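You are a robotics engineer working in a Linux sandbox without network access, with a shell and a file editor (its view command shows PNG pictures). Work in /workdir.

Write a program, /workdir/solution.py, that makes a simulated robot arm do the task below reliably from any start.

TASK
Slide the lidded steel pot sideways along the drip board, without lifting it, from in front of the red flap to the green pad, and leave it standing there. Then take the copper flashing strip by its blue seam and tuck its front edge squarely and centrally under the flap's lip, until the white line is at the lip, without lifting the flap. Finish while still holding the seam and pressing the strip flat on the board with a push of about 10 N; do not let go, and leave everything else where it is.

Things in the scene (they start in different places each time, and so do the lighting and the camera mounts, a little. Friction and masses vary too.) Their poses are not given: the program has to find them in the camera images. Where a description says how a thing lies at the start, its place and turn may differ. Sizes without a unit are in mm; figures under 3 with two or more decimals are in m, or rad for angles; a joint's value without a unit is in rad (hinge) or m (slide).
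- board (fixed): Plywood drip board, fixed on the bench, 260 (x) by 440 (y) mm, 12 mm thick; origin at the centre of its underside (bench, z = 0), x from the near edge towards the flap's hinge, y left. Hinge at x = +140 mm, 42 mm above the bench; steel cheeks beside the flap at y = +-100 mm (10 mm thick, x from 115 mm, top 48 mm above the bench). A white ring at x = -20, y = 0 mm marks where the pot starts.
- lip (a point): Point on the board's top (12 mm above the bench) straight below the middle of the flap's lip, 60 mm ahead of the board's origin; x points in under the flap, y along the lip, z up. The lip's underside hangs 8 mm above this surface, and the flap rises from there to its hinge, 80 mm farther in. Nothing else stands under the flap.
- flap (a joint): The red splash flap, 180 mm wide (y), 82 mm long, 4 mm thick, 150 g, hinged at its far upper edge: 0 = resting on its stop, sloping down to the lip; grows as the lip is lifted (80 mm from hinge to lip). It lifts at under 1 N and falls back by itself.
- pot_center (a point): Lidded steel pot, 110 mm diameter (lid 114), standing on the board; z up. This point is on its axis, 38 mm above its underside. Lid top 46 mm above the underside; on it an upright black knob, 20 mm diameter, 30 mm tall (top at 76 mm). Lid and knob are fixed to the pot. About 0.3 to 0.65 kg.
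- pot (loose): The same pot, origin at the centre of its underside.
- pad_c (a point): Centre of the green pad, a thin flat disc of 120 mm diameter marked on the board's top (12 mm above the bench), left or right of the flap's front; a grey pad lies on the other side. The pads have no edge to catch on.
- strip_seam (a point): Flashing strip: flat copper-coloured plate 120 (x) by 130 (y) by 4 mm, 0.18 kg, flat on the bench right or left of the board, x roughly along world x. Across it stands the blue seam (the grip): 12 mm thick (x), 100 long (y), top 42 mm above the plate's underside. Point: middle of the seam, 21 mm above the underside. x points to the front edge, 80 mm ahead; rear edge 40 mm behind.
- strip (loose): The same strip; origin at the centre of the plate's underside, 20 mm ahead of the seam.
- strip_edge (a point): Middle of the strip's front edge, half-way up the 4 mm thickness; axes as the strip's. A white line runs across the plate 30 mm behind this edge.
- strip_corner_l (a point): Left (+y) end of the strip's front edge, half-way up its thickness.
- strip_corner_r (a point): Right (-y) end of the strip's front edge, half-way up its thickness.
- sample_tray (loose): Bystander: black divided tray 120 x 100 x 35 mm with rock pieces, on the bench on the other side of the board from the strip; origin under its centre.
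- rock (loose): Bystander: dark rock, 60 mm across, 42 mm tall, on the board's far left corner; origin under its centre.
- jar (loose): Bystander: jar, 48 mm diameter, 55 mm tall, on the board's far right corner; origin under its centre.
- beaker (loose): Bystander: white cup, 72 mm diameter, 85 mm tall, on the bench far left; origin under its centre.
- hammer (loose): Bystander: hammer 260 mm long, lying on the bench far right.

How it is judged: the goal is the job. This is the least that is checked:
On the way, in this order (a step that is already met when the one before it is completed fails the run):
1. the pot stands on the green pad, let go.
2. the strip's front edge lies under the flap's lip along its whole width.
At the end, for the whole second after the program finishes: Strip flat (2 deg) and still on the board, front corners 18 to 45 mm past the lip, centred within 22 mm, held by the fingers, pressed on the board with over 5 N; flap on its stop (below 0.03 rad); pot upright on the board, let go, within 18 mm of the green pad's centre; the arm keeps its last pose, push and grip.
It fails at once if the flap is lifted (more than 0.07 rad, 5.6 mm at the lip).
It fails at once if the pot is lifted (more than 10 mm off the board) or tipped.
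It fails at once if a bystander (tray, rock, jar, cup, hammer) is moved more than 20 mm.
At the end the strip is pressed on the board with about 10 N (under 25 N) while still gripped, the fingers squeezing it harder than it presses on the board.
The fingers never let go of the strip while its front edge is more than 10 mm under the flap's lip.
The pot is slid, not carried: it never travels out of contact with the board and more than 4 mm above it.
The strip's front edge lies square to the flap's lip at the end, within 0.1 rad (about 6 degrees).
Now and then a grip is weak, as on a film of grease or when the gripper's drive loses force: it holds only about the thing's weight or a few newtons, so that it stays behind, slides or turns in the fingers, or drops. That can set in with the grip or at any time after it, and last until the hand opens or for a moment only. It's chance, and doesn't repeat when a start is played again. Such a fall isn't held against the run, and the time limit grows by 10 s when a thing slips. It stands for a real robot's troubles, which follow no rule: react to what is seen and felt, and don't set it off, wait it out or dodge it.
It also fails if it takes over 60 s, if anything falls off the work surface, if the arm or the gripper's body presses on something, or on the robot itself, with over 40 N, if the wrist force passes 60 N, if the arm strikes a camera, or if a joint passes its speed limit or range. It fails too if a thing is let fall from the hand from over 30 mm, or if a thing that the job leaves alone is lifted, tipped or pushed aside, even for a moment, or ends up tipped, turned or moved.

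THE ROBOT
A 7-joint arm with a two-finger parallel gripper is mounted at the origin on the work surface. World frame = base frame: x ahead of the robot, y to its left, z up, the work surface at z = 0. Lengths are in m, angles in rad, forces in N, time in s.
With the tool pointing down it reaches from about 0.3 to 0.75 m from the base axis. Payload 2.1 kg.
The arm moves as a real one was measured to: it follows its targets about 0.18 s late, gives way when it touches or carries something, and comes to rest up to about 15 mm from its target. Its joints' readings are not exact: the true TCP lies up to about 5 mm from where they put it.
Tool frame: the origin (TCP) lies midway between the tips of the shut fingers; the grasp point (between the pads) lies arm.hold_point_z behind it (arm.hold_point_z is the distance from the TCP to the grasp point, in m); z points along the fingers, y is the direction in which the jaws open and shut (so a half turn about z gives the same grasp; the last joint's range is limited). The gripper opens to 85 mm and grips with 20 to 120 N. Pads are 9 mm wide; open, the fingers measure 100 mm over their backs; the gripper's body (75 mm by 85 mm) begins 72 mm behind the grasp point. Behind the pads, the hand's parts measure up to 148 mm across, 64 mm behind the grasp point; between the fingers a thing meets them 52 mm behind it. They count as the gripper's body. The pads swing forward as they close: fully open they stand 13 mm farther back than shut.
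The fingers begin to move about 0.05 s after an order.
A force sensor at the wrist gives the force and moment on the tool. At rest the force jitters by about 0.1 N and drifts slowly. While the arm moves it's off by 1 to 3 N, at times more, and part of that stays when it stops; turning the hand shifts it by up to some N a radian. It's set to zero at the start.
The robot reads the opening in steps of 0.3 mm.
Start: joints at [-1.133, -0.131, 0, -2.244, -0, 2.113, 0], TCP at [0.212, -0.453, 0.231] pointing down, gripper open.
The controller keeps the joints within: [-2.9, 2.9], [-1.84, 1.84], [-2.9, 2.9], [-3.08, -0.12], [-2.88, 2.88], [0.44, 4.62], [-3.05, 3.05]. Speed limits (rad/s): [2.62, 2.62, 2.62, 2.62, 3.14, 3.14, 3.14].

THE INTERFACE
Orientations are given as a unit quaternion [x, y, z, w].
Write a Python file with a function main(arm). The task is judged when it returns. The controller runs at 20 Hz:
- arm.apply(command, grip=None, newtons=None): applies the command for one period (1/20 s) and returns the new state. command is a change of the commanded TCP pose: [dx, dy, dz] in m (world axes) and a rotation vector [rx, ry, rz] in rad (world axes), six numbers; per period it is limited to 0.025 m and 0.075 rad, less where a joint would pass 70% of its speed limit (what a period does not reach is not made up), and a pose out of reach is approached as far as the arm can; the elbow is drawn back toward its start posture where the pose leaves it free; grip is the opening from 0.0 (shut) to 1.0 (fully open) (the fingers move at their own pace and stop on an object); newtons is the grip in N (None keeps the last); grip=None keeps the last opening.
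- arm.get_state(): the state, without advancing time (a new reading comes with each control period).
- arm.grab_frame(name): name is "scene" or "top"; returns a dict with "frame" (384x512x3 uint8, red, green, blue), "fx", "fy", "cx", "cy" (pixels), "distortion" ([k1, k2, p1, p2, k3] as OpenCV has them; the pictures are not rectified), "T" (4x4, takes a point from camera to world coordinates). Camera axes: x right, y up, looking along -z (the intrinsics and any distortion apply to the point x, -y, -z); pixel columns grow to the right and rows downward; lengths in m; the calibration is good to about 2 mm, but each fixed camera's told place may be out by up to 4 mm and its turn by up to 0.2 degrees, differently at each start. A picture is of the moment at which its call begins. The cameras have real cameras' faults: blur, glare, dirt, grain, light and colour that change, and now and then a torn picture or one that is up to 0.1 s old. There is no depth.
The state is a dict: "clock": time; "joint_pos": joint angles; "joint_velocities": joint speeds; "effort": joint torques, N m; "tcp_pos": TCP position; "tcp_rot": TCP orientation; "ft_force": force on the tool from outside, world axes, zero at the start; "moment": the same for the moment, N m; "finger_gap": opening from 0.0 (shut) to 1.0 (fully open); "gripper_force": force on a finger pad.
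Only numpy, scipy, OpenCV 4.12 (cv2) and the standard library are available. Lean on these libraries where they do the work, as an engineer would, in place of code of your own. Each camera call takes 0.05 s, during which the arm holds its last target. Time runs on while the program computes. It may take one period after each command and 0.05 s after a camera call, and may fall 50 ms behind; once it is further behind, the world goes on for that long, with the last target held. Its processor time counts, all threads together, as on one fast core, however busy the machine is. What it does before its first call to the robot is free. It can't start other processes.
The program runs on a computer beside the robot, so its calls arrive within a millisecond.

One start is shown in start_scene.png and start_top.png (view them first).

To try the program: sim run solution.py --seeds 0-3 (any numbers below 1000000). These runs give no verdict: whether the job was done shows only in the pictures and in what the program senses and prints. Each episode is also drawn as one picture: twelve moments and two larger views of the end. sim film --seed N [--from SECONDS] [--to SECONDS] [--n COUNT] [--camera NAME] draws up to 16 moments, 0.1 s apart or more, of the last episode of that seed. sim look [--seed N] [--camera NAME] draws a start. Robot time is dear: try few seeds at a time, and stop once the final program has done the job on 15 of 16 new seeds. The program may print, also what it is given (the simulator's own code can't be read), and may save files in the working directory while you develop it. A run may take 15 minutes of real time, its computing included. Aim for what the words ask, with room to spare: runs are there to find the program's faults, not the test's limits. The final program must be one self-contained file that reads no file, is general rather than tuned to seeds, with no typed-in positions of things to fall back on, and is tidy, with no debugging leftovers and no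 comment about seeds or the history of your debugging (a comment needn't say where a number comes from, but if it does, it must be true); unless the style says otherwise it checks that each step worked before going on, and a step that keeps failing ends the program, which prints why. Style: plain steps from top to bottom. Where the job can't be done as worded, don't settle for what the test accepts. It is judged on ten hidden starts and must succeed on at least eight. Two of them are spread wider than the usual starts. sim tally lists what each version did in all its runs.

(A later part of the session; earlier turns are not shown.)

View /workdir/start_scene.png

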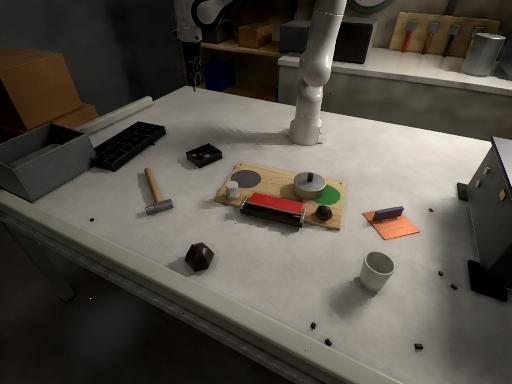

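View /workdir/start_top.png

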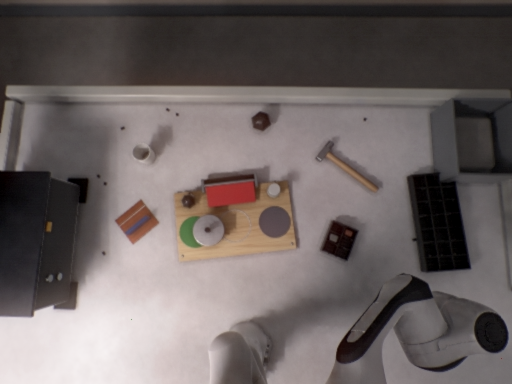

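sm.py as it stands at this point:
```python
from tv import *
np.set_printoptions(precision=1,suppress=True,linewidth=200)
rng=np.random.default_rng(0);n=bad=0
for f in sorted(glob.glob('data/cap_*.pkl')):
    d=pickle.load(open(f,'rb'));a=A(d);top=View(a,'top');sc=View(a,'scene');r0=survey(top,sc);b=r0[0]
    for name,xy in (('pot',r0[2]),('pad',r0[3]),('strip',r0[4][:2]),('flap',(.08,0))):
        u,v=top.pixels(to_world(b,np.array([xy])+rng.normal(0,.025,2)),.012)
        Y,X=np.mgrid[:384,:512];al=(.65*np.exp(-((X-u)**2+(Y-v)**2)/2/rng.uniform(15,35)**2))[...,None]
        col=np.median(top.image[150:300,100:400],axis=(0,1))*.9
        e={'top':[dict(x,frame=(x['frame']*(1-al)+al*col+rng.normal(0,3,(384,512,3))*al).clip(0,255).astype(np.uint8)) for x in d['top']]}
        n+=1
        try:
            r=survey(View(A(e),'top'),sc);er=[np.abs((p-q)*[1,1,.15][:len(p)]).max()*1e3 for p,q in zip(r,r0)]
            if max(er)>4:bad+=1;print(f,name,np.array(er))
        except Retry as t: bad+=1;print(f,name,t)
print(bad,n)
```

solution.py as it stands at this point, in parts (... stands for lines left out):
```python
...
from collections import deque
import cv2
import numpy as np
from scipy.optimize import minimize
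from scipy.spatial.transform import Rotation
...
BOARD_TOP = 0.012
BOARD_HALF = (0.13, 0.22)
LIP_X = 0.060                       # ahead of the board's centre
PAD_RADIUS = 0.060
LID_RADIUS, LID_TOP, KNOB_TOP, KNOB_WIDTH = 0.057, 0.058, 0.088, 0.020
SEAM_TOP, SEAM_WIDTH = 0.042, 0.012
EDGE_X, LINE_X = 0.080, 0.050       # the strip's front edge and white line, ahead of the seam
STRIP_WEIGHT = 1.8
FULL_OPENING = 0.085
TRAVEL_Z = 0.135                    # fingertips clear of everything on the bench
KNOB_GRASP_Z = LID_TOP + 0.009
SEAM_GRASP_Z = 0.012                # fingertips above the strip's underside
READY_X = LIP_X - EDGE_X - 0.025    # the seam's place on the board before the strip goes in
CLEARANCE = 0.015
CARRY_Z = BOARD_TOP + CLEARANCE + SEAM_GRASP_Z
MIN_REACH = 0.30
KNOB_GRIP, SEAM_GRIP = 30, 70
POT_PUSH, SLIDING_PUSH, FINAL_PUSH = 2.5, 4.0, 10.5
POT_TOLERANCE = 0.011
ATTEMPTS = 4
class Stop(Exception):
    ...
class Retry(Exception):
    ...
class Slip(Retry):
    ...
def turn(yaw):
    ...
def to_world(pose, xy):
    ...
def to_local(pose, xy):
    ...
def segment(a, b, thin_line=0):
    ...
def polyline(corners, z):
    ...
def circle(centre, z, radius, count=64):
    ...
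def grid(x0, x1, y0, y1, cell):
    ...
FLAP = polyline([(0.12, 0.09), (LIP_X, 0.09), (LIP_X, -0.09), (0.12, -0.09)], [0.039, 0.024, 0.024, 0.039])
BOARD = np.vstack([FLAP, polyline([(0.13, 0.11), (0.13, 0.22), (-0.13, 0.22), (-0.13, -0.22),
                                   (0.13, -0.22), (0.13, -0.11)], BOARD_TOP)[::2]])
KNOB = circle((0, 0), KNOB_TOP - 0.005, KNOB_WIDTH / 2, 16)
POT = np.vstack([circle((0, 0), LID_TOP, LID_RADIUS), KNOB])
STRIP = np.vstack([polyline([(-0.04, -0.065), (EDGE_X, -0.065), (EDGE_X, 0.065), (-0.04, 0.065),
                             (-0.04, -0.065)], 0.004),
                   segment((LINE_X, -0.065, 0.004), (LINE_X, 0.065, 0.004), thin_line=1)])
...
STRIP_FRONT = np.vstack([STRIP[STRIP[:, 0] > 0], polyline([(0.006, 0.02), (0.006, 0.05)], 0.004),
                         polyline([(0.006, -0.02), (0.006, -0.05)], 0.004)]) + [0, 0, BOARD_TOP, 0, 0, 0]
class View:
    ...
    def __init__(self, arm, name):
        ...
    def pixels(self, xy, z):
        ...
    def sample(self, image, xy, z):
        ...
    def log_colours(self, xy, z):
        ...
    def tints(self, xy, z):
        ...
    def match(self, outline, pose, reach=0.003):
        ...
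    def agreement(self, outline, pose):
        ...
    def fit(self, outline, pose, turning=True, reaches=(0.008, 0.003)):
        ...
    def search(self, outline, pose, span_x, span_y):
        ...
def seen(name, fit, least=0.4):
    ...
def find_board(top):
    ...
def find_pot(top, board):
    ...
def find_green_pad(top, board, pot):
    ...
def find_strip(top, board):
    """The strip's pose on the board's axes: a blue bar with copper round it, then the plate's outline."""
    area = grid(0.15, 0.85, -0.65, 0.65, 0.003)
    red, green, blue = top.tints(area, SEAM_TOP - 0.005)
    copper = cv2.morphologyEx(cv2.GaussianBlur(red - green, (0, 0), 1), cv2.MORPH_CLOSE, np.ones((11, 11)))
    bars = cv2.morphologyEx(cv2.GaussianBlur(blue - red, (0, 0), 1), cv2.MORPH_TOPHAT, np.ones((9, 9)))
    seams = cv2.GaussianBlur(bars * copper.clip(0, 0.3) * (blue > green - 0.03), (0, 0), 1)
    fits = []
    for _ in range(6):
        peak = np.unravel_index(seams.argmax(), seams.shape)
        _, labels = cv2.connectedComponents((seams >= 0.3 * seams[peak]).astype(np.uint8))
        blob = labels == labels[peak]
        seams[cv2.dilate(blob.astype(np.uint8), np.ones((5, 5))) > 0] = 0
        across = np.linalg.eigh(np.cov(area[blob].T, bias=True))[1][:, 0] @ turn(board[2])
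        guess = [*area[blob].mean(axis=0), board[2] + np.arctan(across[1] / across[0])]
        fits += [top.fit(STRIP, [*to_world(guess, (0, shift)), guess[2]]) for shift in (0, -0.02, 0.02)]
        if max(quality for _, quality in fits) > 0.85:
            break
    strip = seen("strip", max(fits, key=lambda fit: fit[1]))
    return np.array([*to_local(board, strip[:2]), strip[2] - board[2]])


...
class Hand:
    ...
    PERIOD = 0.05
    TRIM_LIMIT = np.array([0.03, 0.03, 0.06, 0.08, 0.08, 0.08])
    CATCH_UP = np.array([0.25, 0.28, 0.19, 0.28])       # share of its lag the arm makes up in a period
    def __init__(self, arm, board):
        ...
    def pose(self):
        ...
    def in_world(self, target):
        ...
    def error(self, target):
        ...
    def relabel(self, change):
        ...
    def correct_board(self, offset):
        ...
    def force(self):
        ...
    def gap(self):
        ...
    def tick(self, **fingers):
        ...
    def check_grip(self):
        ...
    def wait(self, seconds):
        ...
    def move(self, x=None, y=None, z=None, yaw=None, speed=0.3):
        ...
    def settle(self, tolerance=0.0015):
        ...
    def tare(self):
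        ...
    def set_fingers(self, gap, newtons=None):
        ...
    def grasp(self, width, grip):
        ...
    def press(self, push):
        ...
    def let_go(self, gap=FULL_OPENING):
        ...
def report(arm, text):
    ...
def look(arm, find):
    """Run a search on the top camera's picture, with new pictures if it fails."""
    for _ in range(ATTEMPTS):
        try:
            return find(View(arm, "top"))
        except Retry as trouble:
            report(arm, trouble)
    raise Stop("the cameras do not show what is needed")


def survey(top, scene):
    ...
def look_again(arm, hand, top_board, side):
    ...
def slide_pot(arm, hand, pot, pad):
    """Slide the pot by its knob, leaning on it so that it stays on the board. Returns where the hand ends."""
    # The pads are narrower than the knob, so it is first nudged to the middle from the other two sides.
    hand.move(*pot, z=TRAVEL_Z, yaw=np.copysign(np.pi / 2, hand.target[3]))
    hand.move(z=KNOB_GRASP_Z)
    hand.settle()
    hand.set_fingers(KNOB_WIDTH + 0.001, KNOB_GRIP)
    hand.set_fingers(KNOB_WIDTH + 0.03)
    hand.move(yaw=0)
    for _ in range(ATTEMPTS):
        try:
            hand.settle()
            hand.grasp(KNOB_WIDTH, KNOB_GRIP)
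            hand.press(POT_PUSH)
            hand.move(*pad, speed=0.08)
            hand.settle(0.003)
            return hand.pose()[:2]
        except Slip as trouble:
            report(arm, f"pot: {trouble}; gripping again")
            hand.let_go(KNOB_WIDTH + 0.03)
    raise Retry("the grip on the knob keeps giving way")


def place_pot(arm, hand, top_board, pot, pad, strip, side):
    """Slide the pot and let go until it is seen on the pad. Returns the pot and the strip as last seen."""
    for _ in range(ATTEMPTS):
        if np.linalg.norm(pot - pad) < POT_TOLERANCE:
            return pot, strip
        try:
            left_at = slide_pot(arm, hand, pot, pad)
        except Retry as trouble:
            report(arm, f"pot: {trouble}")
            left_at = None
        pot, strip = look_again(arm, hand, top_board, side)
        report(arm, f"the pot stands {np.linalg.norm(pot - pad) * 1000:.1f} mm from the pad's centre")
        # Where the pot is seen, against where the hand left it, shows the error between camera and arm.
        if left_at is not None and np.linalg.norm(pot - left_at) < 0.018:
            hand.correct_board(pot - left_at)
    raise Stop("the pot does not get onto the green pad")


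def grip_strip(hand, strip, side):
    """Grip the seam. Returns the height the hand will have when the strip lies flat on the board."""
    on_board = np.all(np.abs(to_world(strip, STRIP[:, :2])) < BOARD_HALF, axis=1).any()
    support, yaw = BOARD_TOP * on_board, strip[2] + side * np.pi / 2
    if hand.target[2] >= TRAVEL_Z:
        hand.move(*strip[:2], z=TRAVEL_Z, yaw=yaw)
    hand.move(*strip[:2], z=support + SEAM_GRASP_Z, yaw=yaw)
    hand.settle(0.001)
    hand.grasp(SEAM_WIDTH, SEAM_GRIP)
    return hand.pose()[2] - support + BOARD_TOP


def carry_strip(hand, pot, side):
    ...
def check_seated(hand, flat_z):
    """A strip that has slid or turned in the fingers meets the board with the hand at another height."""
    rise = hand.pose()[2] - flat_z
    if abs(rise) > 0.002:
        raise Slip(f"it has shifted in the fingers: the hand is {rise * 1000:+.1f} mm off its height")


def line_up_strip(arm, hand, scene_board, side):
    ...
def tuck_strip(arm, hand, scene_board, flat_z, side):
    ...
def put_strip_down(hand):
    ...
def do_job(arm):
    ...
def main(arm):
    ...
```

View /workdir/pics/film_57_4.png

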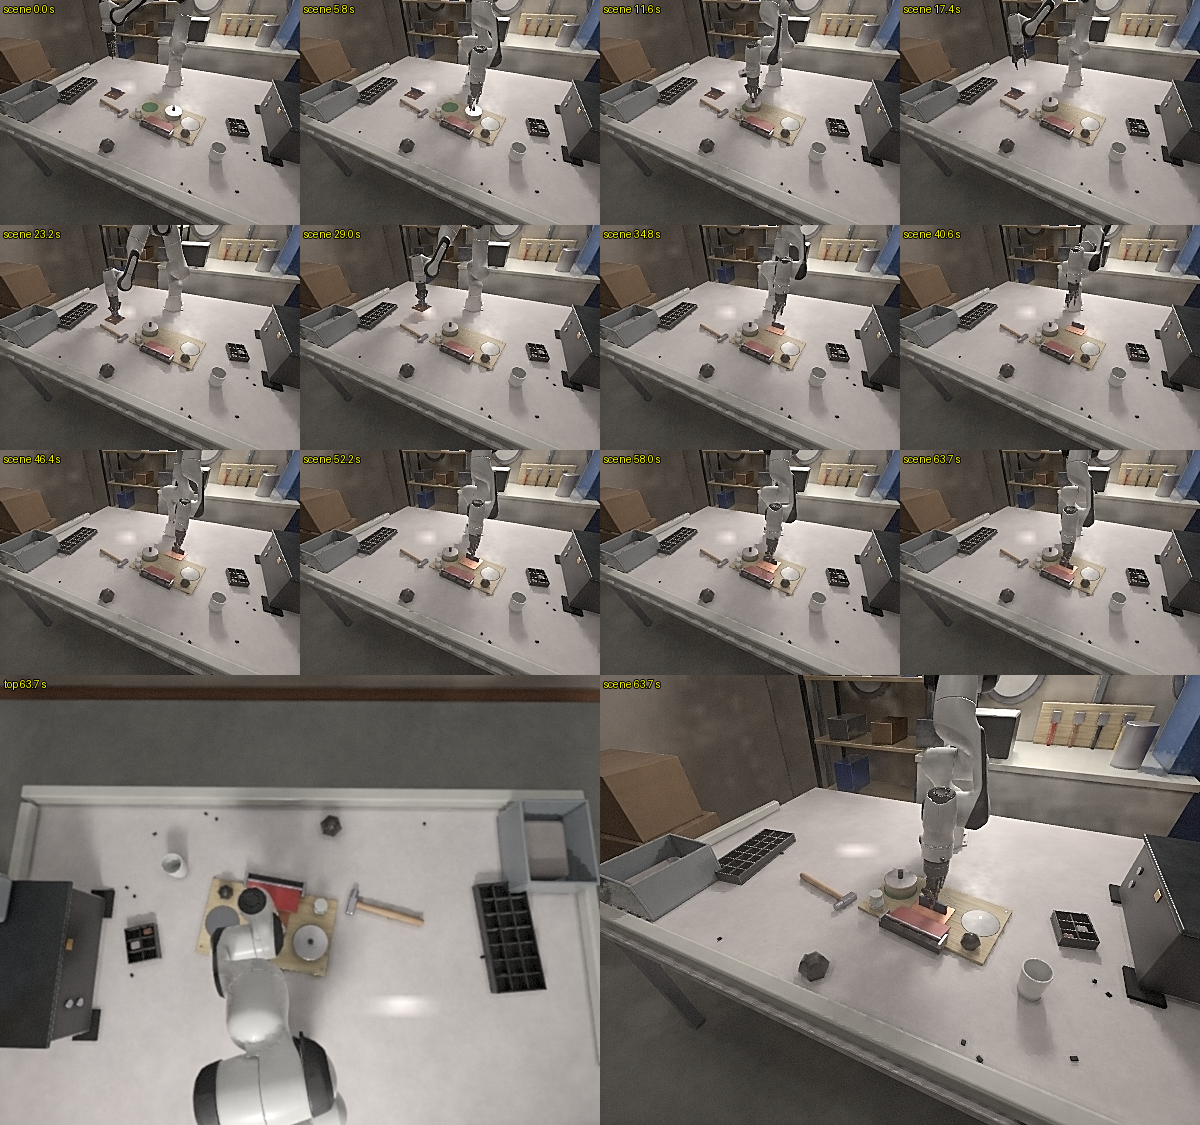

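```bash
cd /workdir; cat > ed.py <<'E'
s=open('solution.py').read()
def rep(a,b):
    global s
    assert s.count(a)==1,a
    s=s.replace(a,b)
rep('''    """Grip the seam. Returns the height the hand will have when the strip lies flat on the board."""''','''    """Grip the seam. Returns the height the hand will have when the strip lies flat on the board,
    or None if the strip lies across the board's edge and so may be gripped at a slant."""''')
rep("BOARD_HALF, axis=1).any()","BOARD_HALF, axis=1)")
rep("BOARD_TOP * on_board,","BOARD_TOP * on_board.any(),")
rep("    return hand.pose()[2] - support + BOARD_TOP\n","    return hand.pose()[2] - support + BOARD_TOP if on_board.any() == on_board.all() else None\n")
rep("    rise = hand.pose()[2] - flat_z\n","    if flat_z is None:\n        raise Slip(\"it was picked up off the board's edge and needs a flat grip\")\n    rise = hand.pose()[2] - flat_z\n")
rep('''    for _ in range(ATTEMPTS):
        if np.linalg.norm(pot - pad) < POT_TOLERANCE:
            return pot, strip
''','''    slides = 0
    while np.linalg.norm(pot - pad) > POT_TOLERANCE:
        slides += 1
        if slides > ATTEMPTS:
            raise Stop("the pot does not get onto the green pad")
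''')
rep('''            hand.correct_board(pot - left_at)
    raise Stop("the pot does not get onto the green pad")
''','''            hand.correct_board(pot - left_at)
    return pot, strip
''')
rep("copper.clip(0, 0.3)","copper.clip(0.02, 0.3)")
rep("for _ in range(6):","for _ in range(10):")
rep('seen("strip", max(fits, key=lambda fit: fit[1]))','seen("strip", max(fits, key=lambda fit: fit[1]), 0.5)')
open('solution.py','w').write(s)
E
python3 ed.py; python3 sm.py; sed 's/(x\[.frame.\]\*(1-al)+al\*col+/(np.sqrt(x["frame"]**2.+(al\/.65)**2*170**2)+/' sm.py > sm2.py; python3 sm2.py; cat solution.py
```

```text
data/cap_6573f8.pkl strip [  0.3   0.2   0.4   0.4 903. ]
data/cap_6f035f.pkl pad cannot make out the pot
data/cap_7387cb.pkl strip [  0.2   0.4   0.1   0.4 615.5]
data/cap_e4f598.pkl strip [  0.1   0.3   0.3   0.3 740.3]
4 160
data/cap_03818d.pkl pot cannot make out the pot
data/cap_3b4927.pkl pot cannot make out the pot
data/cap_3b4927.pkl pad cannot make out the pot
data/cap_531eb1.pkl pot cannot make out the pot
data/cap_531eb1.pkl strip cannot make out the strip
data/cap_590f3c.pkl strip [   0.3    1.8    0.5    0.2 1000.6]
data/cap_6573f8.pkl strip [  0.1   0.2   0.2   0.  890.7]
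data/cap_6a69f2.pkl pad cannot make out the green pad
data/cap_6f035f.pkl pot cannot make out the pot
data/cap_6f035f.pkl pad cannot make out the pot
data/cap_708aec.pkl pad cannot make out the green pad
data/cap_708aec.pkl strip [  0.2   0.2   0.2   0.3 626.9]
data/cap_7387cb.pkl strip [  0.4   0.6   0.5   0.5 615. ]
data/cap_87b5fa.pkl pad cannot make out the pot
data/cap_88b07f.pkl pot cannot make out the pot
data/cap_88b07f.pkl strip [  0.2   0.3   0.4   0.4 812.8]
data/cap_e4f598.pkl pad cannot make out the green pad
data/cap_e4f598.pkl strip [  0.1   0.3   0.1   0.1 740.2]
data/cap_e95778.pkl pot cannot make out the pot
data/cap_e95778.pkl pad cannot make out the pot
data/cap_ea83d9.pkl pad cannot make out the green pad
data/cap_ff246a.pkl pot cannot make out the pot
22 160
"""Slide the pot onto the green pad, then tuck the flashing strip under the flap and press it down."""
from collections import deque

import cv2
import numpy as np
from scipy.optimize import minimize
from scipy.spatial.transform import Rotation

cv2.setNumThreads(1)

# A pose is (x, y, yaw); the strip's pose is that of its seam. Lengths in m, forces in N.
BOARD_TOP = 0.012
BOARD_HALF = (0.13, 0.22)
LIP_X = 0.060                       # ahead of the board's centre
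PAD_RADIUS = 0.060
LID_RADIUS, LID_TOP, KNOB_TOP, KNOB_WIDTH = 0.057, 0.058, 0.088, 0.020
SEAM_TOP, SEAM_WIDTH = 0.042, 0.012
EDGE_X, LINE_X = 0.080, 0.050       # the strip's front edge and white line, ahead of the seam
STRIP_WEIGHT = 1.8
FULL_OPENING = 0.085

TRAVEL_Z = 0.135                    # fingertips clear of everything on the bench
KNOB_GRASP_Z = LID_TOP + 0.009
SEAM_GRASP_Z = 0.012                # fingertips above the strip's underside
READY_X = LIP_X - EDGE_X - 0.025    # the seam's place on the board before the strip goes in
CLEARANCE = 0.015
CARRY_Z = BOARD_TOP + CLEARANCE + SEAM_GRASP_Z
MIN_REACH = 0.30
KNOB_GRIP, SEAM_GRIP = 30, 70
POT_PUSH, SLIDING_PUSH, FINAL_PUSH = 2.5, 4.0, 10.5
POT_TOLERANCE = 0.011
ATTEMPTS = 4


class Stop(Exception):
    """The job cannot go on."""


class Retry(Exception):
    """A step went wrong and has to be done again."""


class Slip(Retry):
    """The grip has given way, but the thing is still between the fingers."""


def turn(yaw):
    return np.array([[np.cos(yaw), -np.sin(yaw)], [np.sin(yaw), np.cos(yaw)]])


def to_world(pose, xy):
    return np.asarray(xy) @ turn(pose[2]).T + pose[:2]


def to_local(pose, xy):
    return (np.asarray(xy) - pose[:2]) @ turn(pose[2])


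# ---------------------------------------------------------------------------------- vision
# An outline has a row for each point: x, y, z, the normal's x and y, and 1 if the point is
# on a thin line or 0 if it is on a step in colour.

def segment(a, b, thin_line=0):
    a, b = np.array(a), np.array(b)
    length = np.linalg.norm((b - a)[:2])
    points = np.linspace(a, b, int(length / 0.005) + 2)[1:-1]
    normal = [(b - a)[1] / length, (a - b)[0] / length, thin_line]
    return np.hstack([points, np.tile(normal, (len(points), 1))])


def polyline(corners, z):
    corners = np.column_stack([corners, np.broadcast_to(z, len(corners))])
    return np.vstack([segment(a, b) for a, b in zip(corners, corners[1:])])


def circle(centre, z, radius, count=64):
    angle = np.linspace(0, 2 * np.pi, count, endpoint=False)
    normals = np.column_stack([np.cos(angle), np.sin(angle)])
    return np.column_stack([centre + radius * normals, np.full(count, z), normals, np.zeros(count)])


def grid(x0, x1, y0, y1, cell):
    return np.stack(np.meshgrid(np.arange(x0, x1, cell), np.arange(y0, y1, cell), indexing="ij"), axis=-1)


FLAP = polyline([(0.12, 0.09), (LIP_X, 0.09), (LIP_X, -0.09), (0.12, -0.09)], [0.039, 0.024, 0.024, 0.039])
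BOARD = np.vstack([FLAP, polyline([(0.13, 0.11), (0.13, 0.22), (-0.13, 0.22), (-0.13, -0.22),
                                   (0.13, -0.22), (0.13, -0.11)], BOARD_TOP)[::2]])
KNOB = circle((0, 0), KNOB_TOP - 0.005, KNOB_WIDTH / 2, 16)
POT = np.vstack([circle((0, 0), LID_TOP, LID_RADIUS), KNOB])
STRIP = np.vstack([polyline([(-0.04, -0.065), (EDGE_X, -0.065), (EDGE_X, 0.065), (-0.04, 0.065),
                             (-0.04, -0.065)], 0.004),
                   segment((LINE_X, -0.065, 0.004), (LINE_X, 0.065, 0.004), thin_line=1)])
# What the scene camera sees of the held strip on the board: the plate's front part and the seam's foot.
STRIP_FRONT = np.vstack([STRIP[STRIP[:, 0] > 0], polyline([(0.006, 0.02), (0.006, 0.05)], 0.004),
                         polyline([(0.006, -0.02), (0.006, -0.05)], 0.004)]) + [0, 0, BOARD_TOP, 0, 0, 0]


class View:
    """The median of three pictures from one camera, to be sampled at points of the world."""

    def __init__(self, arm, name):
        shots = [arm.grab_frame(name) for _ in range(3)]
        self.camera = shots[0]
        a, b, c = (shot["frame"] for shot in shots)
        self.image = np.clip(c, np.minimum(a, b), np.maximum(a, b)).astype(np.float32)
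        light = self.image ** 2
        self.even_light = light / (cv2.GaussianBlur(light.mean(axis=2), (0, 0), 6)[..., None] + 500)

    def pixels(self, xy, z):
        cam = self.camera
        T = np.asarray(cam["T"])
        points = np.concatenate([xy, np.broadcast_to(z, xy.shape[:-1])[..., None]], axis=-1)
        p = (points - T[:3, 3]) @ T[:3, :3]
        x, y = -p[..., 0] / p[..., 2], p[..., 1] / p[..., 2]
        k1, k2, p1, p2, k3 = cam["distortion"]
        r = x * x + y * y
        radial = 1 + r * (k1 + r * (k2 + r * k3))
        u = cam["fx"] * (x * radial + 2 * p1 * x * y + p2 * (r + 2 * x * x)) + cam["cx"]
        v = cam["fy"] * (y * radial + 2 * p2 * x * y + p1 * (r + 2 * y * y)) + cam["cy"]
        return u.astype(np.float32), v.astype(np.float32)

    def sample(self, image, xy, z):
        return cv2.remap(image, *self.pixels(xy, z), cv2.INTER_CUBIC, borderMode=cv2.BORDER_REPLICATE).clip(0)

    def log_colours(self, xy, z):
        return np.log(self.sample(self.image, xy, z) + 15)

    def tints(self, xy, z):
        """Logarithms of red, green and blue, relative to the bench's colour."""
        bench = np.median(self.log_colours(grid(0.15, 0.85, -0.6, 0.6, 0.02), 0.0), axis=(0, 1))
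        return np.moveaxis(self.log_colours(xy, z) - bench, -1, 0)

    def match(self, outline, pose, reach=0.003):
        """The picture's contrast across the outline at this pose, from 0 to 1."""
        points = to_world(pose, outline[:, :2])
        step = reach * (1 + outline[:, 5:] / 2) * outline[:, 3:5] @ turn(pose[2]).T
        left, middle, right = self.sample(self.even_light, np.stack([points - step, points, points + step]),
                                          outline[:, 2])
        change = left - right
        edge = np.linalg.norm(change - 0.75 * change.mean(axis=1, keepdims=True), axis=1)
        line = (np.abs(2 * middle - left - right) - np.abs(change)).mean(axis=1).clip(0)
        strength = np.where(outline[:, 5] > 0, line, edge)
        return np.mean(strength / (strength + 0.3))

    def agreement(self, outline, pose):
        """How well the picture's edges, however faint, run along the outline: 1 at best, 0 by chance."""
        steps = outline[outline[:, 5] == 0]
        normal = 0.004 * steps[:, 3:5] @ turn(pose[2]).T
        tangent = normal @ turn(np.pi / 2)
        colours = self.log_colours(to_world(pose, steps[:, :2]) + [normal, -normal, tangent, -tangent], steps[:, 2])
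        change = colours[::2] - colours[1::2]
        across, along = np.sum((change - 0.6 * change.mean(axis=2, keepdims=True)) ** 2, axis=2)
        return np.mean((across - along) / (across + along + 0.001))

    def fit(self, outline, pose, turning=True, reaches=(0.008, 0.003)):
        """The pose near the given one at which the outline matches best, and its agreement there."""
        pose = np.array(pose, float)
        axes = np.diag([1, 1, 1 / np.abs(outline[:, :2]).max()])[:3 if turning else 2]
        for reach in reaches:
            simplex = np.vstack([np.zeros(len(axes)), reach * np.eye(len(axes))])
            best = minimize(lambda d: -self.match(outline, pose + d @ axes, reach), simplex[0],
                            method="Nelder-Mead", options=dict(initial_simplex=simplex, xatol=2e-4, fatol=1e-3))
            pose = pose + best.x @ axes
        return pose, self.agreement(outline, pose)

    def search(self, outline, pose, span_x, span_y):
        """Like fit, for a pose that may be out by as much as the spans along its own axes."""
        shifts = grid(-span_x, span_x + 1e-6, -span_y, span_y + 1e-6, 0.003).reshape(-1, 2)
        starts = [[*xy, pose[2]] for xy in to_world(pose, shifts)]
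        return self.fit(outline, max(starts, key=lambda start: self.match(outline, start)), reaches=(0.003,))


def seen(name, fit, least=0.4):
    pose, quality = fit
    if quality < least:
        raise Retry(f"cannot make out the {name}")
    return pose


def find_board(top):
    """The board's pose: its outline, at each turn, is matched to the edges in the picture."""
    cell, half = 0.006, 45
    area = grid(0.05, 1.0, -0.6, 0.6, cell)
    picture = cv2.GaussianBlur(top.log_colours(area, BOARD_TOP), (0, 0), 0.8)
    picture -= 0.75 * picture.mean(axis=2, keepdims=True)
    edges = ((cv2.Sobel(picture, -1, 0, 1) + 1j * cv2.Sobel(picture, -1, 1, 0)) ** 2).sum(axis=2)
    edges /= np.abs(edges) + 0.02
    edges = np.dstack([edges.real, edges.imag]).astype(np.float32)
    candidates = []
    for yaw in np.arange(-0.8, 0.81, 0.04):
        rows, cols = np.round(BOARD[:, :2] @ turn(yaw).T / cell).astype(int).T + half
        angle = 2 * (np.arctan2(BOARD[:, 4], BOARD[:, 3]) + yaw)
        template = np.zeros((2 * half + 1, 2 * half + 1, 2), np.float32)
        template[rows, cols] = np.column_stack([np.cos(angle), np.sin(angle)])
        _, score, _, (col, row) = cv2.minMaxLoc(cv2.matchTemplate(edges, template, cv2.TM_CCORR))
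        candidates.append((score, *area[row + half, col + half], yaw))
    return seen("board", top.fit(BOARD, max(candidates)[1:]))


def find_pot(top, board):
    """The pot's centre on the board: a dark knob in the middle of a round lid."""
    area = to_world(board, grid(-0.14, 0.06, -0.24, 0.24, 0.002))
    grey = cv2.GaussianBlur(top.log_colours(area, KNOB_TOP - 0.005).mean(axis=2), (0, 0), 2)
    spots = cv2.morphologyEx(grey, cv2.MORPH_BLACKHAT, np.ones((17, 17)))
    peaks = map(tuple, np.argwhere(spots == cv2.dilate(spots, np.ones((15, 15)))))
    fits = [top.fit(POT, [*area[peak], 0], turning=False, reaches=(0.003,))
            for peak in sorted(peaks, key=lambda peak: -spots[peak])[:10]]
    # A pad has a rim like the lid's, so the knob has to agree as well.
    fits = [(pose, min(quality, 2 * top.agreement(KNOB, pose))) for pose, quality in fits]
    return to_local(board, seen("pot", max(fits, key=lambda fit: fit[1]))[:2])


def find_green_pad(top, board, pot):
    """The green pad's centre on the board; the pot may hide part of it."""
    cell = 0.003
    area = grid(-0.15, 0.15, -0.27, 0.27, cell)
    red, green, blue = top.tints(to_world(board, area), BOARD_TOP)
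    greenness = cv2.GaussianBlur(green - np.maximum(red, blue), (0, 0), 1)
    votes = np.clip(greenness / 0.04 - 1, -1, 1)
    hidden = np.linalg.norm(area - pot, axis=2) < LID_RADIUS + 0.005
    disc = cv2.getStructuringElement(cv2.MORPH_ELLIPSE, (2 * round(PAD_RADIUS / cell) + 1,) * 2)
    cover = cv2.filter2D(np.where(hidden, 0, votes), -1, disc)
    cover[cv2.filter2D((votes > 0).astype(np.float32), -1, disc) < 40] = -np.inf     # the lid is not a pad
    centre = area[np.unravel_index(cover.argmax(), cover.shape)]
    rim = circle((0, 0), BOARD_TOP, PAD_RADIUS)
    rim = rim[np.linalg.norm(centre + rim[:, :2] - pot, axis=1) > LID_RADIUS + 0.01]
    if len(rim) < 10:
        raise Retry("the pot hides the green pad")
    fit = top.fit(rim, [*to_world(board, centre), board[2]], turning=False, reaches=(0.005, 0.003))
    return to_local(board, seen("green pad", fit)[:2])


def find_strip(top, board):
    """The strip's pose on the board's axes: a blue bar with copper round it, then the plate's outline."""
    area = grid(0.15, 0.85, -0.65, 0.65, 0.003)
    red, green, blue = top.tints(area, SEAM_TOP - 0.005)
    copper = cv2.morphologyEx(cv2.GaussianBlur(red - green, (0, 0), 1), cv2.MORPH_CLOSE, np.ones((11, 11)))
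    bars = cv2.morphologyEx(cv2.GaussianBlur(blue - red, (0, 0), 1), cv2.MORPH_TOPHAT, np.ones((9, 9)))
    seams = cv2.GaussianBlur(bars * copper.clip(0.02, 0.3) * (blue > green - 0.03), (0, 0), 1)
    fits = []
    for _ in range(10):
        peak = np.unravel_index(seams.argmax(), seams.shape)
        _, labels = cv2.connectedComponents((seams >= 0.3 * seams[peak]).astype(np.uint8))
        blob = labels == labels[peak]
        seams[cv2.dilate(blob.astype(np.uint8), np.ones((5, 5))) > 0] = 0
        across = np.linalg.eigh(np.cov(area[blob].T, bias=True))[1][:, 0] @ turn(board[2])
        guess = [*area[blob].mean(axis=0), board[2] + np.arctan(across[1] / across[0])]
        fits += [top.fit(STRIP, [*to_world(guess, (0, shift)), guess[2]]) for shift in (0, -0.02, 0.02)]
        if max(quality for _, quality in fits) > 0.85:
            break
    strip = seen("strip", max(fits, key=lambda fit: fit[1]), 0.5)
    return np.array([*to_local(board, strip[:2]), strip[2] - board[2]])


# ---------------------------------------------------------------------------------- motion

class Hand:
    """Moves the downward-pointing tool to targets (x, y, z, yaw) given on the board's axes.

    The arm lags and sticks, so a PI loop trims the command until the arm follows a lagged copy of
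    the target. While `push` is set, the height is trimmed to hold that downward force instead.
    """
    PERIOD = 0.05
    TRIM_LIMIT = np.array([0.03, 0.03, 0.06, 0.08, 0.08, 0.08])
    CATCH_UP = np.array([0.25, 0.28, 0.19, 0.28])       # share of its lag the arm makes up in a period

    def __init__(self, arm, board):
        self.arm, self.board = arm, board
        self.state = arm.get_state()
        self.sent_position = np.array(self.state["tcp_pos"])
        self.sent_rotation = Rotation.from_quat(self.state["tcp_rot"])
        self.target = self.previous = self.lagged = self.pose()
        self.trim = np.zeros(6)
        self.forces = deque([np.zeros(3)] * 4, maxlen=4)
        self.zero = np.zeros(3)
        self.push = None
        self.held = None            # (width, grip) of what the fingers should be holding

    def pose(self):
        position = self.state["tcp_pos"]
        x_axis = Rotation.from_quat(self.state["tcp_rot"]).apply([1, 0, 0])[:2] @ turn(self.board[2])
        return np.array([*to_local(self.board, position[:2]), position[2], np.arctan2(x_axis[1], x_axis[0])])

    def in_world(self, target):
        return (np.array([*to_world(self.board, target[:2]), target[2]]),
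                Rotation.from_euler("xz", [np.pi, target[3] + self.board[2]]))

    def error(self, target):
        position, rotation = self.in_world(target)
        return np.concatenate([position - self.state["tcp_pos"],
                               (rotation * Rotation.from_quat(self.state["tcp_rot"]).inv()).as_rotvec()])

    def relabel(self, change):
        self.target, self.previous, self.lagged = self.target + change, self.previous + change, self.lagged + change

    def correct_board(self, offset):
        """Take in that the hand's true place on the board is `offset` away from its reckoned one."""
        self.board = np.array([*to_world(self.board, -offset), self.board[2]])
        self.relabel([*offset, 0, 0])

    def force(self):
        return np.mean(self.forces, axis=0) - self.zero

    def gap(self):
        return self.state["finger_gap"] * FULL_OPENING

    def tick(self, **fingers):
        """One control period towards the target."""
        error = self.error(self.lagged)
        step = 0.16 * error
        if self.push is not None:
            error[2] = 0
            step[2] = np.clip(2.2e-4 * (self.forces[-1][2] - self.zero[2] - self.push), -0.001, 0.001)
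        self.trim = np.clip(self.trim + step, -self.TRIM_LIMIT, self.TRIM_LIMIT)
        self.lagged = self.lagged + self.CATCH_UP * (self.previous - self.lagged)
        self.previous = self.target
        offset = self.trim + 0.5 * error
        position, rotation = self.in_world(self.target)
        position, rotation = position + offset[:3], Rotation.from_rotvec(offset[3:]) * rotation
        command = [*(position - self.sent_position), *(rotation * self.sent_rotation.inv()).as_rotvec()]
        self.state = self.arm.apply(command, **fingers)
        self.sent_position, self.sent_rotation = position, rotation
        self.forces.append(np.array(self.state["ft_force"]))
        if np.linalg.norm(self.force()) > 35:
            raise Stop("the hand has run into something")
        if self.held:
            self.check_grip()

    def check_grip(self):
        width, grip = self.held
        if not -0.005 < self.gap() - width < 0.003:
            raise Retry(f"the fingers are {self.gap() * 1000:.1f} mm apart instead of {width * 1000:.0f}")
        if self.state["gripper_force"] < 0.5 * grip:
            raise Slip(f"the grip is down to {self.state['gripper_force']:.0f} N")

    def wait(self, seconds):
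        for _ in range(round(seconds / self.PERIOD)):
            self.tick()

    def move(self, x=None, y=None, z=None, yaw=None, speed=0.3):
        """A smooth straight move at a mean speed; what is not given stays as it is."""
        start = self.target
        goal = np.array([old if new is None else new for old, new in zip(start, (x, y, z, yaw))])
        distance, angle = np.linalg.norm((goal - start)[:3]), abs(goal[3] - start[3])
        seconds = max(distance / speed, np.sqrt(16 * distance), angle / 0.85, np.sqrt(angle))
        for phase in np.linspace(0, np.pi, int(seconds / self.PERIOD) + 2)[1:]:
            self.target = start + (goal - start) * (1 - np.cos(phase)) / 2
            self.tick()

    def settle(self, tolerance=0.0015):
        """Wait until the arm has come to its target and stays there."""
        good = 0
        for _ in range(30):
            self.tick()
            error = self.error(self.target)
            miss = np.linalg.norm(error[:3 if self.push is None else 2])
            good = good + 1 if miss < tolerance and np.linalg.norm(error[3:]) < 6 * tolerance else 0
            if good == 2:
                return
        if miss > 0.006:
            raise Retry(f"the arm stays {miss * 1000:.0f} mm from its target")

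    def tare(self):
        self.zero = np.mean(self.forces, axis=0)

    def set_fingers(self, gap, newtons=None):
        """Order an opening and wait until the fingers have stopped."""
        gaps = deque([-1.0], maxlen=3)
        self.tick(grip=gap / FULL_OPENING, newtons=newtons)
        for _ in range(30):
            self.tick()
            gaps.append(self.gap())
            if np.ptp(gaps) < 0.0005:
                return

    def grasp(self, width, grip):
        self.tare()
        self.set_fingers(0.0, grip)
        self.held = (width, grip)
        self.check_grip()

    def press(self, push):
        """Come down until the downward force is steady at `push`."""
        self.push = push
        for _ in range(80):
            self.tick()
            if abs(self.force()[2] - push) < 0.8 and np.ptp(np.array(self.forces)[:, 2]) < 1.0:
                return
        raise Retry(f"the push is {self.force()[2]:.1f} N instead of {push:.1f}")

    def let_go(self, gap=FULL_OPENING):
        """Take the push off, go back to holding the present height, and open the fingers."""
        self.held = None
        if self.push is not None:
            self.push = 0.0
            self.wait(0.3)
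            rise = self.pose()[2] - self.target[2]
            self.relabel([0, 0, rise, 0])
            self.trim[2] -= rise
            self.push = None
        self.set_fingers(gap)


# ---------------------------------------------------------------------------------- the job

def report(arm, text):
    print(f"{arm.get_state()['clock']:5.1f} s  {text}")


def look(arm, find):
    """Run a search on the top camera's picture, with new pictures if it fails."""
    for _ in range(ATTEMPTS):
        try:
            return find(View(arm, "top"))
        except Retry as trouble:
            report(arm, trouble)
    raise Stop("the cameras do not show what is needed")


def survey(top, scene):
    """The board's pose according to each camera, and the pot, the green pad and the strip on its axes."""
    board = find_board(top)
    pot = find_pot(top, board)
    pad = find_green_pad(top, board, pot)
    outline = np.vstack([BOARD, circle(pad, BOARD_TOP, PAD_RADIUS)])
    scene_board = seen("board from the side", scene.search(outline, board, 0.021, 0.021), 0.2)
    return board, scene_board, pot, pad, find_strip(top, board)


def look_again(arm, hand, top_board, side):
    """Let go, take the arm out of the top camera's way, and find the pot and the strip."""
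    hand.let_go()
    hand.move(z=TRAVEL_Z)
    hand.move(*to_local(hand.board, (0.23, 0.38 * side)), z=0.17, yaw=side * np.pi / 2)
    return look(arm, lambda top: (find_pot(top, top_board), find_strip(top, top_board)))


def slide_pot(arm, hand, pot, pad):
    """Slide the pot by its knob, leaning on it so that it stays on the board. Returns where the hand ends."""
    # The pads are narrower than the knob, so it is first nudged to the middle from the other two sides.
    hand.move(*pot, z=TRAVEL_Z, yaw=np.copysign(np.pi / 2, hand.target[3]))
    hand.move(z=KNOB_GRASP_Z)
    hand.settle()
    hand.set_fingers(KNOB_WIDTH + 0.001, KNOB_GRIP)
    hand.set_fingers(KNOB_WIDTH + 0.03)
    hand.move(yaw=0)
    for _ in range(ATTEMPTS):
        try:
            hand.settle()
            hand.grasp(KNOB_WIDTH, KNOB_GRIP)
            hand.press(POT_PUSH)
            hand.move(*pad, speed=0.08)
            hand.settle(0.003)
            return hand.pose()[:2]
        except Slip as trouble:
            report(arm, f"pot: {trouble}; gripping again")
            hand.let_go(KNOB_WIDTH + 0.03)
    raise Retry("the grip on the knob keeps giving way")


def place_pot(arm, hand, top_board, pot, pad, strip, side):
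    """Slide the pot and let go until it is seen on the pad. Returns the pot and the strip as last seen."""
    slides = 0
    while np.linalg.norm(pot - pad) > POT_TOLERANCE:
        slides += 1
        if slides > ATTEMPTS:
            raise Stop("the pot does not get onto the green pad")
        try:
            left_at = slide_pot(arm, hand, pot, pad)
        except Retry as trouble:
            report(arm, f"pot: {trouble}")
            left_at = None
        pot, strip = look_again(arm, hand, top_board, side)
        report(arm, f"the pot stands {np.linalg.norm(pot - pad) * 1000:.1f} mm from the pad's centre")
        # Where the pot is seen, against where the hand left it, shows the error between camera and arm.
        if left_at is not None and np.linalg.norm(pot - left_at) < 0.018:
            hand.correct_board(pot - left_at)
    return pot, strip


def grip_strip(hand, strip, side):
    """Grip the seam. Returns the height the hand will have when the strip lies flat on the board,
    or None if the strip lies across the board's edge and so may be gripped at a slant."""
    on_board = np.all(np.abs(to_world(strip, STRIP[:, :2])) < BOARD_HALF, axis=1)
    support, yaw = BOARD_TOP * on_board.any(), strip[2] + side * np.pi / 2
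    if hand.target[2] >= TRAVEL_Z:
        hand.move(*strip[:2], z=TRAVEL_Z, yaw=yaw)
    hand.move(*strip[:2], z=support + SEAM_GRASP_Z, yaw=yaw)
    hand.settle(0.001)
    hand.grasp(SEAM_WIDTH, SEAM_GRIP)
    return hand.pose()[2] - support + BOARD_TOP if on_board.any() == on_board.all() else None


def carry_strip(hand, pot, side):
    """Bring the strip, just clear of the board, to the front of the flap.

    It crosses in a lane on the pot's near side, well back from the bystanders. Where the arm
    cannot fold that far, the lane lies farther ahead, and the strip passes over the pot if need be.
    """
    x, y = hand.target[:2]
    near_side = pot[0] - LID_RADIUS - CLEARANCE - EDGE_X
    for lane in np.linspace(near_side, READY_X - 0.02, 12):
        way = to_world(hand.board, np.linspace((min(x, lane), y), (lane, 0)))
        if np.linalg.norm(way, axis=1).min() > MIN_REACH:
            break
    over_pot = lane > near_side and y * np.sign(pot[1]) > 0.02

    hand.move(z=CARRY_Z)
    hand.wait(0.4)
    if hand.force()[2] > -0.35 * STRIP_WEIGHT:
        raise Slip("its weight is not on the hand")
    hand.move(x=min(x, lane), yaw=side * np.pi / 2, speed=0.12)
    if over_pot:
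        hand.move(z=KNOB_TOP + CLEARANCE + SEAM_GRASP_Z)
        held, hand.held = hand.held, None       # there is nowhere to set it down until the pot is passed
        hand.move(lane, 0, speed=0.2)
        hand.wait(0.2)
        hand.held = held
        hand.move(z=CARRY_Z + CLEARANCE)
    else:
        hand.move(lane, 0, speed=0.2)
    hand.move(READY_X, z=BOARD_TOP + 0.008 + SEAM_GRASP_Z, speed=0.1)
    hand.settle(0.003)
    hand.tare()


def check_seated(hand, flat_z):
    """A strip that has slid or turned in the fingers meets the board with the hand at another height."""
    if flat_z is None:
        raise Slip("it was picked up off the board's edge and needs a flat grip")
    rise = hand.pose()[2] - flat_z
    if abs(rise) > 0.002:
        raise Slip(f"it has shifted in the fingers: the hand is {rise * 1000:+.1f} mm off its height")


def line_up_strip(arm, hand, scene_board, side):
    """Square and centre the strip in front of the flap. Returns how far the white line is from the lip.

    The strip and the lip are seen by the same camera, so that camera's own error cancels.
    """
    for _ in range(ATTEMPTS):
        x, y, _, yaw = hand.pose()
        expected = [*to_world(scene_board, (x, y)), scene_board[2] + yaw - side * np.pi / 2]
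        strip, agreement = View(arm, "scene").search(STRIP_FRONT, expected, 0.009, 0.03)
        if agreement < 0.35:
            report(arm, "the strip cannot be made out from the side; going by the hand's place")
            strip = expected
        seam, skew = to_local(scene_board, strip[:2]), strip[2] - scene_board[2]
        report(arm, f"the strip lies {seam[1] * 1000:+.1f} mm off centre and {skew:+.3f} rad off square")
        if abs(seam[1] - y) > 0.018 or abs(strip[2] - expected[2]) > 0.15:
            raise Retry("it is not square and central in the fingers")
        if abs(seam[1]) < 0.004 and abs(skew) < 0.02:
            return LIP_X - LINE_X - seam[0]
        hand.move(y=y - seam[1], yaw=yaw - skew, speed=0.03)
        hand.settle()
    raise Slip("it does not follow the hand")


def tuck_strip(arm, hand, scene_board, flat_z, side):
    """Lay the strip on the board, line it up, slide it in until the white line is at the lip, and press it."""
    hand.press(SLIDING_PUSH)
    check_seated(hand, flat_z)
    flat_z = hand.pose()[2]
    distance = line_up_strip(arm, hand, scene_board, side)
    hand.move(x=hand.pose()[0] + distance, speed=0.035)
    hand.settle(0.0012)
    hand.press(FINAL_PUSH)
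    hand.wait(0.4)
    check_seated(hand, flat_z)


def put_strip_down(hand):
    """After trouble: draw the strip back from under the flap, or lower it, so that the fingers may open."""
    hand.held = None
    if hand.push is not None:
        hand.push = 2.0
        hand.move(x=READY_X, speed=0.05)
        hand.settle(0.003)
        return
    hand.wait(0.3)
    if hand.gap() > SEAM_WIDTH / 2:
        hand.move(z=min(hand.target[2], CARRY_Z + CLEARANCE))
        hand.tare()
        hand.press(SLIDING_PUSH)


def do_job(arm):
    # 1. Find everything. The two cameras err independently, so the arm goes by their mean.
    top_board, scene_board, pot, pad, strip = look(arm, lambda top: survey(top, View(arm, "scene")))
    hand = Hand(arm, (top_board + scene_board) / 2)
    side = np.sign(strip[1])
    report(arm, f"board {np.round(hand.board, 3)}; on its axes: pot {np.round(pot, 3)}, "
                f"green pad {np.round(pad, 3)}, strip {np.round(strip, 3)}")

    for _ in range(ATTEMPTS + 2):
        # 2. Slide the pot onto the green pad; on a later round, only if it has been knocked off.
        pot, strip = place_pot(arm, hand, top_board, pot, pad, strip, side)

        # 3. Take the strip, tuck it under the flap and press it.
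        try:
            flat_z = grip_strip(hand, strip, side)
            if np.linalg.norm(strip[:2] - (READY_X, 0)) > 0.015 or abs(strip[2]) > 0.12:
                carry_strip(hand, pot, side)
            tuck_strip(arm, hand, scene_board, flat_z, side)
            report(arm, f"done: the strip is tucked in and pressed with {hand.force()[2]:.1f} N")
            return
        except Retry as trouble:
            report(arm, f"strip: {trouble}")
            put_strip_down(hand)
            if isinstance(trouble, Slip) and hand.gap() > SEAM_WIDTH / 2:
                strip = hand.target[[0, 1, 3]] - (0, 0, side * np.pi / 2)
                hand.let_go(SEAM_WIDTH + 0.03)
            else:
                pot, strip = look_again(arm, hand, top_board, side)
    raise Stop("the strip does not get under the flap")


def main(arm):
    try:
        do_job(arm)
    except (Stop, Retry) as reason:
        report(arm, f"stopped: {reason}")
```

```bash
cd /workdir; cat > ed.py <<'E'
s=open('solution.py').read()
def rep(a,b):
    global s
    assert s.count(a)==1,a
    s=s.replace(a,b)
rep("# the lid is not a pad","# some green must show")
rep('''    def relabel(self, change):
''','''    def relabel(self, change):
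        """Shift the target and its history together, so that no move results."""
''')
rep("MIN_REACH = 0.30\n","MIN_REACH = 0.30                    # from the base axis, with the tool pointing down\n")
open('solution.py','w').write(s)
E
python3 ed.py; sed 's/^    finally:/    finally:\n        z=w.log[-1][4];print("hold",[np.round(arm.apply([0]*6)["ft_force"][2]-z[2],1).item() for i in range(24)][::3],np.round((arm.get_state()["tcp_pos"]-w.log[-1][0]["tcp_pos"])*1e3,2))/' wrap.txt > wrap2.txt; cat solution.py wrap2.txt > dev.py; sim run dev.py --seeds 6,7 | grep -v drawn; sim run solution.py --seeds 1000-1007
```

```text
seed 6: ran (36.76 s, 0.36 s of it while the program computed)
  peaks (forces smoothed over 0.04 s; joint_speed as a share of its limit): {'wrist_N': 8.99, 'joint_speed': 0.42}
  printed:
      0.6 s  board [ 0.479 -0.07  -0.046]; on its axes: pot [-0.023 -0.109], green pad [-0.011  0.155], strip [-0.081 -0.389  0.148]
     18.6 s  the pot stands 4.4 mm from the pad's centre
     31.0 s  the strip lies -3.7 mm off centre and -0.004 rad off square
     34.0 s  done: the strip is tucked in and pressed with 10.5 N
    hold [10.5, 10.4, 10.3, 10.4, 10.3, 10.3, 10.3, 10.2] [ 0.37  0.25 -0.01]
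    log 7eb102_0
seed 7: ran (37.7 s, 0.35 s of it while the program computed)
  peaks (forces smoothed over 0.04 s; joint_speed as a share of its limit): {'wrist_N': 9.55, 'joint_speed': 0.42}
  printed:
      0.6 s  board [ 0.566  0.113 -0.112]; on its axes: pot [-0.03   0.043], green pad [-0.013 -0.152], strip [-0.215  0.316  0.42 ]
     17.9 s  the pot stands 5.7 mm from the pad's centre
     29.9 s  the strip lies +5.1 mm off centre and -0.018 rad off square
     31.9 s  the strip lies +1.2 mm off centre and +0.002 rad off square
     34.9 s  done: the strip is tucked in and pressed with 10.2 N
    hold [10.3, 10.4, 10.6, 10.7, 10.8, 10.8, 10.9, 10.9] [ 0.22 -0.01 -0.02]
    log 88b07f_0
2 run
seed 1000: ran (34.96 s, 0.26 s of it while the program computed)
  peaks (forces smoothed over 0.04 s; joint_speed as a share of its limit): {'wrist_N': 10.2, 'joint_speed': 0.42}
  printed:
      0.5 s  board [ 0.571 -0.024 -0.123]; on its axes: pot [-0.043 -0.068], green pad [-0.02   0.152], strip [-0.166 -0.355  0.252]
     17.9 s  the pot stands 5.6 mm from the pad's centre
     29.5 s  the strip lies -6.0 mm off centre and -0.037 rad off square
     30.4 s  the strip lies -1.0 mm off centre and -0.004 rad off square
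     33.7 s  done: the strip is tucked in and pressed with 10.8 N
seed 1001: ran (44.55 s, 0.2 s of it while the program computed)
  peaks (forces smoothed over 0.04 s; joint_speed as a share of its limit): {'wrist_N': 10.64, 'joint_speed': 0.42}
  printed:
      0.5 s  board [ 0.47  -0.046  0.141]; on its axes: pot [-0.014 -0.107], green pad [-0.029 -0.157], strip [-0.174 -0.328 -0.461]
     16.2 s  the pot stands 2.8 mm from the pad's centre
     21.4 s  strip: the grip is down to 14 N
     26.9 s  strip: the grip is down to 22 N
     38.3 s  the strip lies -3.0 mm off centre and -0.040 rad off square
     40.2 s  the strip lies -0.8 mm off centre and -0.005 rad off square
     43.2 s  done: the strip is tucked in and pressed with 11.3 N
seed 1002: ran (35.16 s, 0.26 s of it while the program computed)
  peaks (forces smoothed over 0.04 s; joint_speed as a share of its limit): {'wrist_N': 9.69, 'joint_speed': 0.42}
  printed:
      0.5 s  board [ 0.497 -0.125 -0.041]; on its axes: pot [-0.044 -0.   ], green pad [-0.023  0.154], strip [-0.079 -0.325 -0.215]
     16.6 s  the pot stands 3.4 mm from the pad's centre
     29.0 s  the strip lies -0.7 mm off centre and -0.025 rad off square
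     30.8 s  the strip lies -2.0 mm off centre and -0.009 rad off square
     33.9 s  done: the strip is tucked in and pressed with 10.9 N
seed 1003: ran (36.0 s, 0.25 s of it while the program computed)
  peaks (forces smoothed over 0.04 s; joint_speed as a share of its limit): {'wrist_N': 9.83, 'joint_speed': 0.42}
  printed:
      0.5 s  board [ 0.483 -0.081  0.062]; on its axes: pot [-0.042 -0.031], green pad [-0.015  0.155], strip [-0.065  0.516  0.315]
     16.9 s  the pot stands 4.3 mm from the pad's centre
     30.1 s  the strip lies +6.2 mm off centre and -0.015 rad off square
     31.1 s  the strip lies +1.2 mm off centre and -0.024 rad off square
     31.6 s  the strip lies -0.4 mm off centre and -0.001 rad off square
     34.7 s  done: the strip is tucked in and pressed with 10.7 N
seed 1004: ran (34.55 s, 0.2 s of it while the program computed)
  peaks (forces smoothed over 0.04 s; joint_speed as a share of its limit): {'wrist_N': 9.51, 'joint_speed': 0.42}
  printed:
      0.5 s  board [ 0.493 -0.002 -0.044]; on its axes: pot [-0.028  0.091], green pad [-0.018  0.156], strip [-0.08   0.361  0.58 ]
     15.2 s  the pot stands 4.1 mm from the pad's centre
     28.4 s  the strip lies +5.4 mm off centre and -0.023 rad off square
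     30.3 s  the strip lies -0.2 mm off centre and +0.002 rad off square
     33.2 s  done: the strip is tucked in and pressed with 10.2 N
seed 1005: ran (35.22 s, 0.22 s of it while the program computed)
  peaks (forces smoothed over 0.04 s; joint_speed as a share of its limit): {'wrist_N': 11.26, 'joint_speed': 0.42}
  printed:
      0.5 s  board [0.467 0.062 0.06 ]; on its axes: pot [-0.041 -0.062], green pad [-0.013  0.158], strip [-0.045  0.328  0.337]
     16.7 s  the pot stands 6.6 mm from the pad's centre
     29.1 s  the strip lies +4.7 mm off centre and -0.025 rad off square
     31.0 s  the strip lies -0.5 mm off centre and +0.012 rad off square
     33.9 s  done: the strip is tucked in and pressed with 11.3 N
seed 1006: ran (36.71 s, 0.21 s of it while the program computed)
  peaks (forces smoothed over 0.04 s; joint_speed as a share of its limit): {'wrist_N': 9.99, 'joint_speed': 0.42}
  printed:
      0.5 s  board [ 0.5    0.01  -0.102]; on its axes: pot [-0.023 -0.075], green pad [-0.014  0.153], strip [-0.036 -0.468 -0.152]
     17.7 s  the pot stands 3.8 mm from the pad's centre
     30.9 s  the strip lies -2.8 mm off centre and -0.028 rad off square
     32.3 s  the strip lies +0.2 mm off centre and -0.002 rad off square
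     35.4 s  done: the strip is tucked in and pressed with 10.7 N
seed 1007: ran (42.61 s, 0.26 s of it while the program computed)
  peaks (forces smoothed over 0.04 s; joint_speed as a share of its limit): {'wrist_N': 10.59, 'joint_speed': 0.42}
  printed:
      0.5 s  board [ 0.568  0.063 -0.121]; on its axes: pot [-0.032  0.112], green pad [-0.018  0.157], strip [-0.105 -0.412  0.534]
     16.7 s  the pot stands 7.6 mm from the pad's centre
     29.4 s  the strip lies -5.2 mm off centre and -0.049 rad off square
     30.1 s  the strip lies -0.6 mm off centre and -0.011 rad off square
     33.6 s  strip: it has shifted in the fingers: the hand is -6.4 mm off its height
     38.1 s  the strip lies -1.7 mm off centre and +0.002 rad off square
     41.3 s  done: the strip is tucked in and pressed with 10.4 N
seed 1000 drawn, picture: /workdir/pics/film_67_1000.png
seed 1001 drawn, picture: /workdir/pics/film_67_1001.png
seed 1002 drawn, picture: /workdir/pics/film_67_1002.png
seed 1003 drawn, picture: /workdir/pics/film_67_1003.png
seed 1004 drawn, picture: /workdir/pics/film_67_1004.png
seed 1005 drawn, picture: /workdir/pics/film_67_1005.png
seed 1006 drawn, picture: /workdir/pics/film_67_1006.png
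seed 1007 drawn, picture: /workdir/pics/film_67_1007.png
8 run
```

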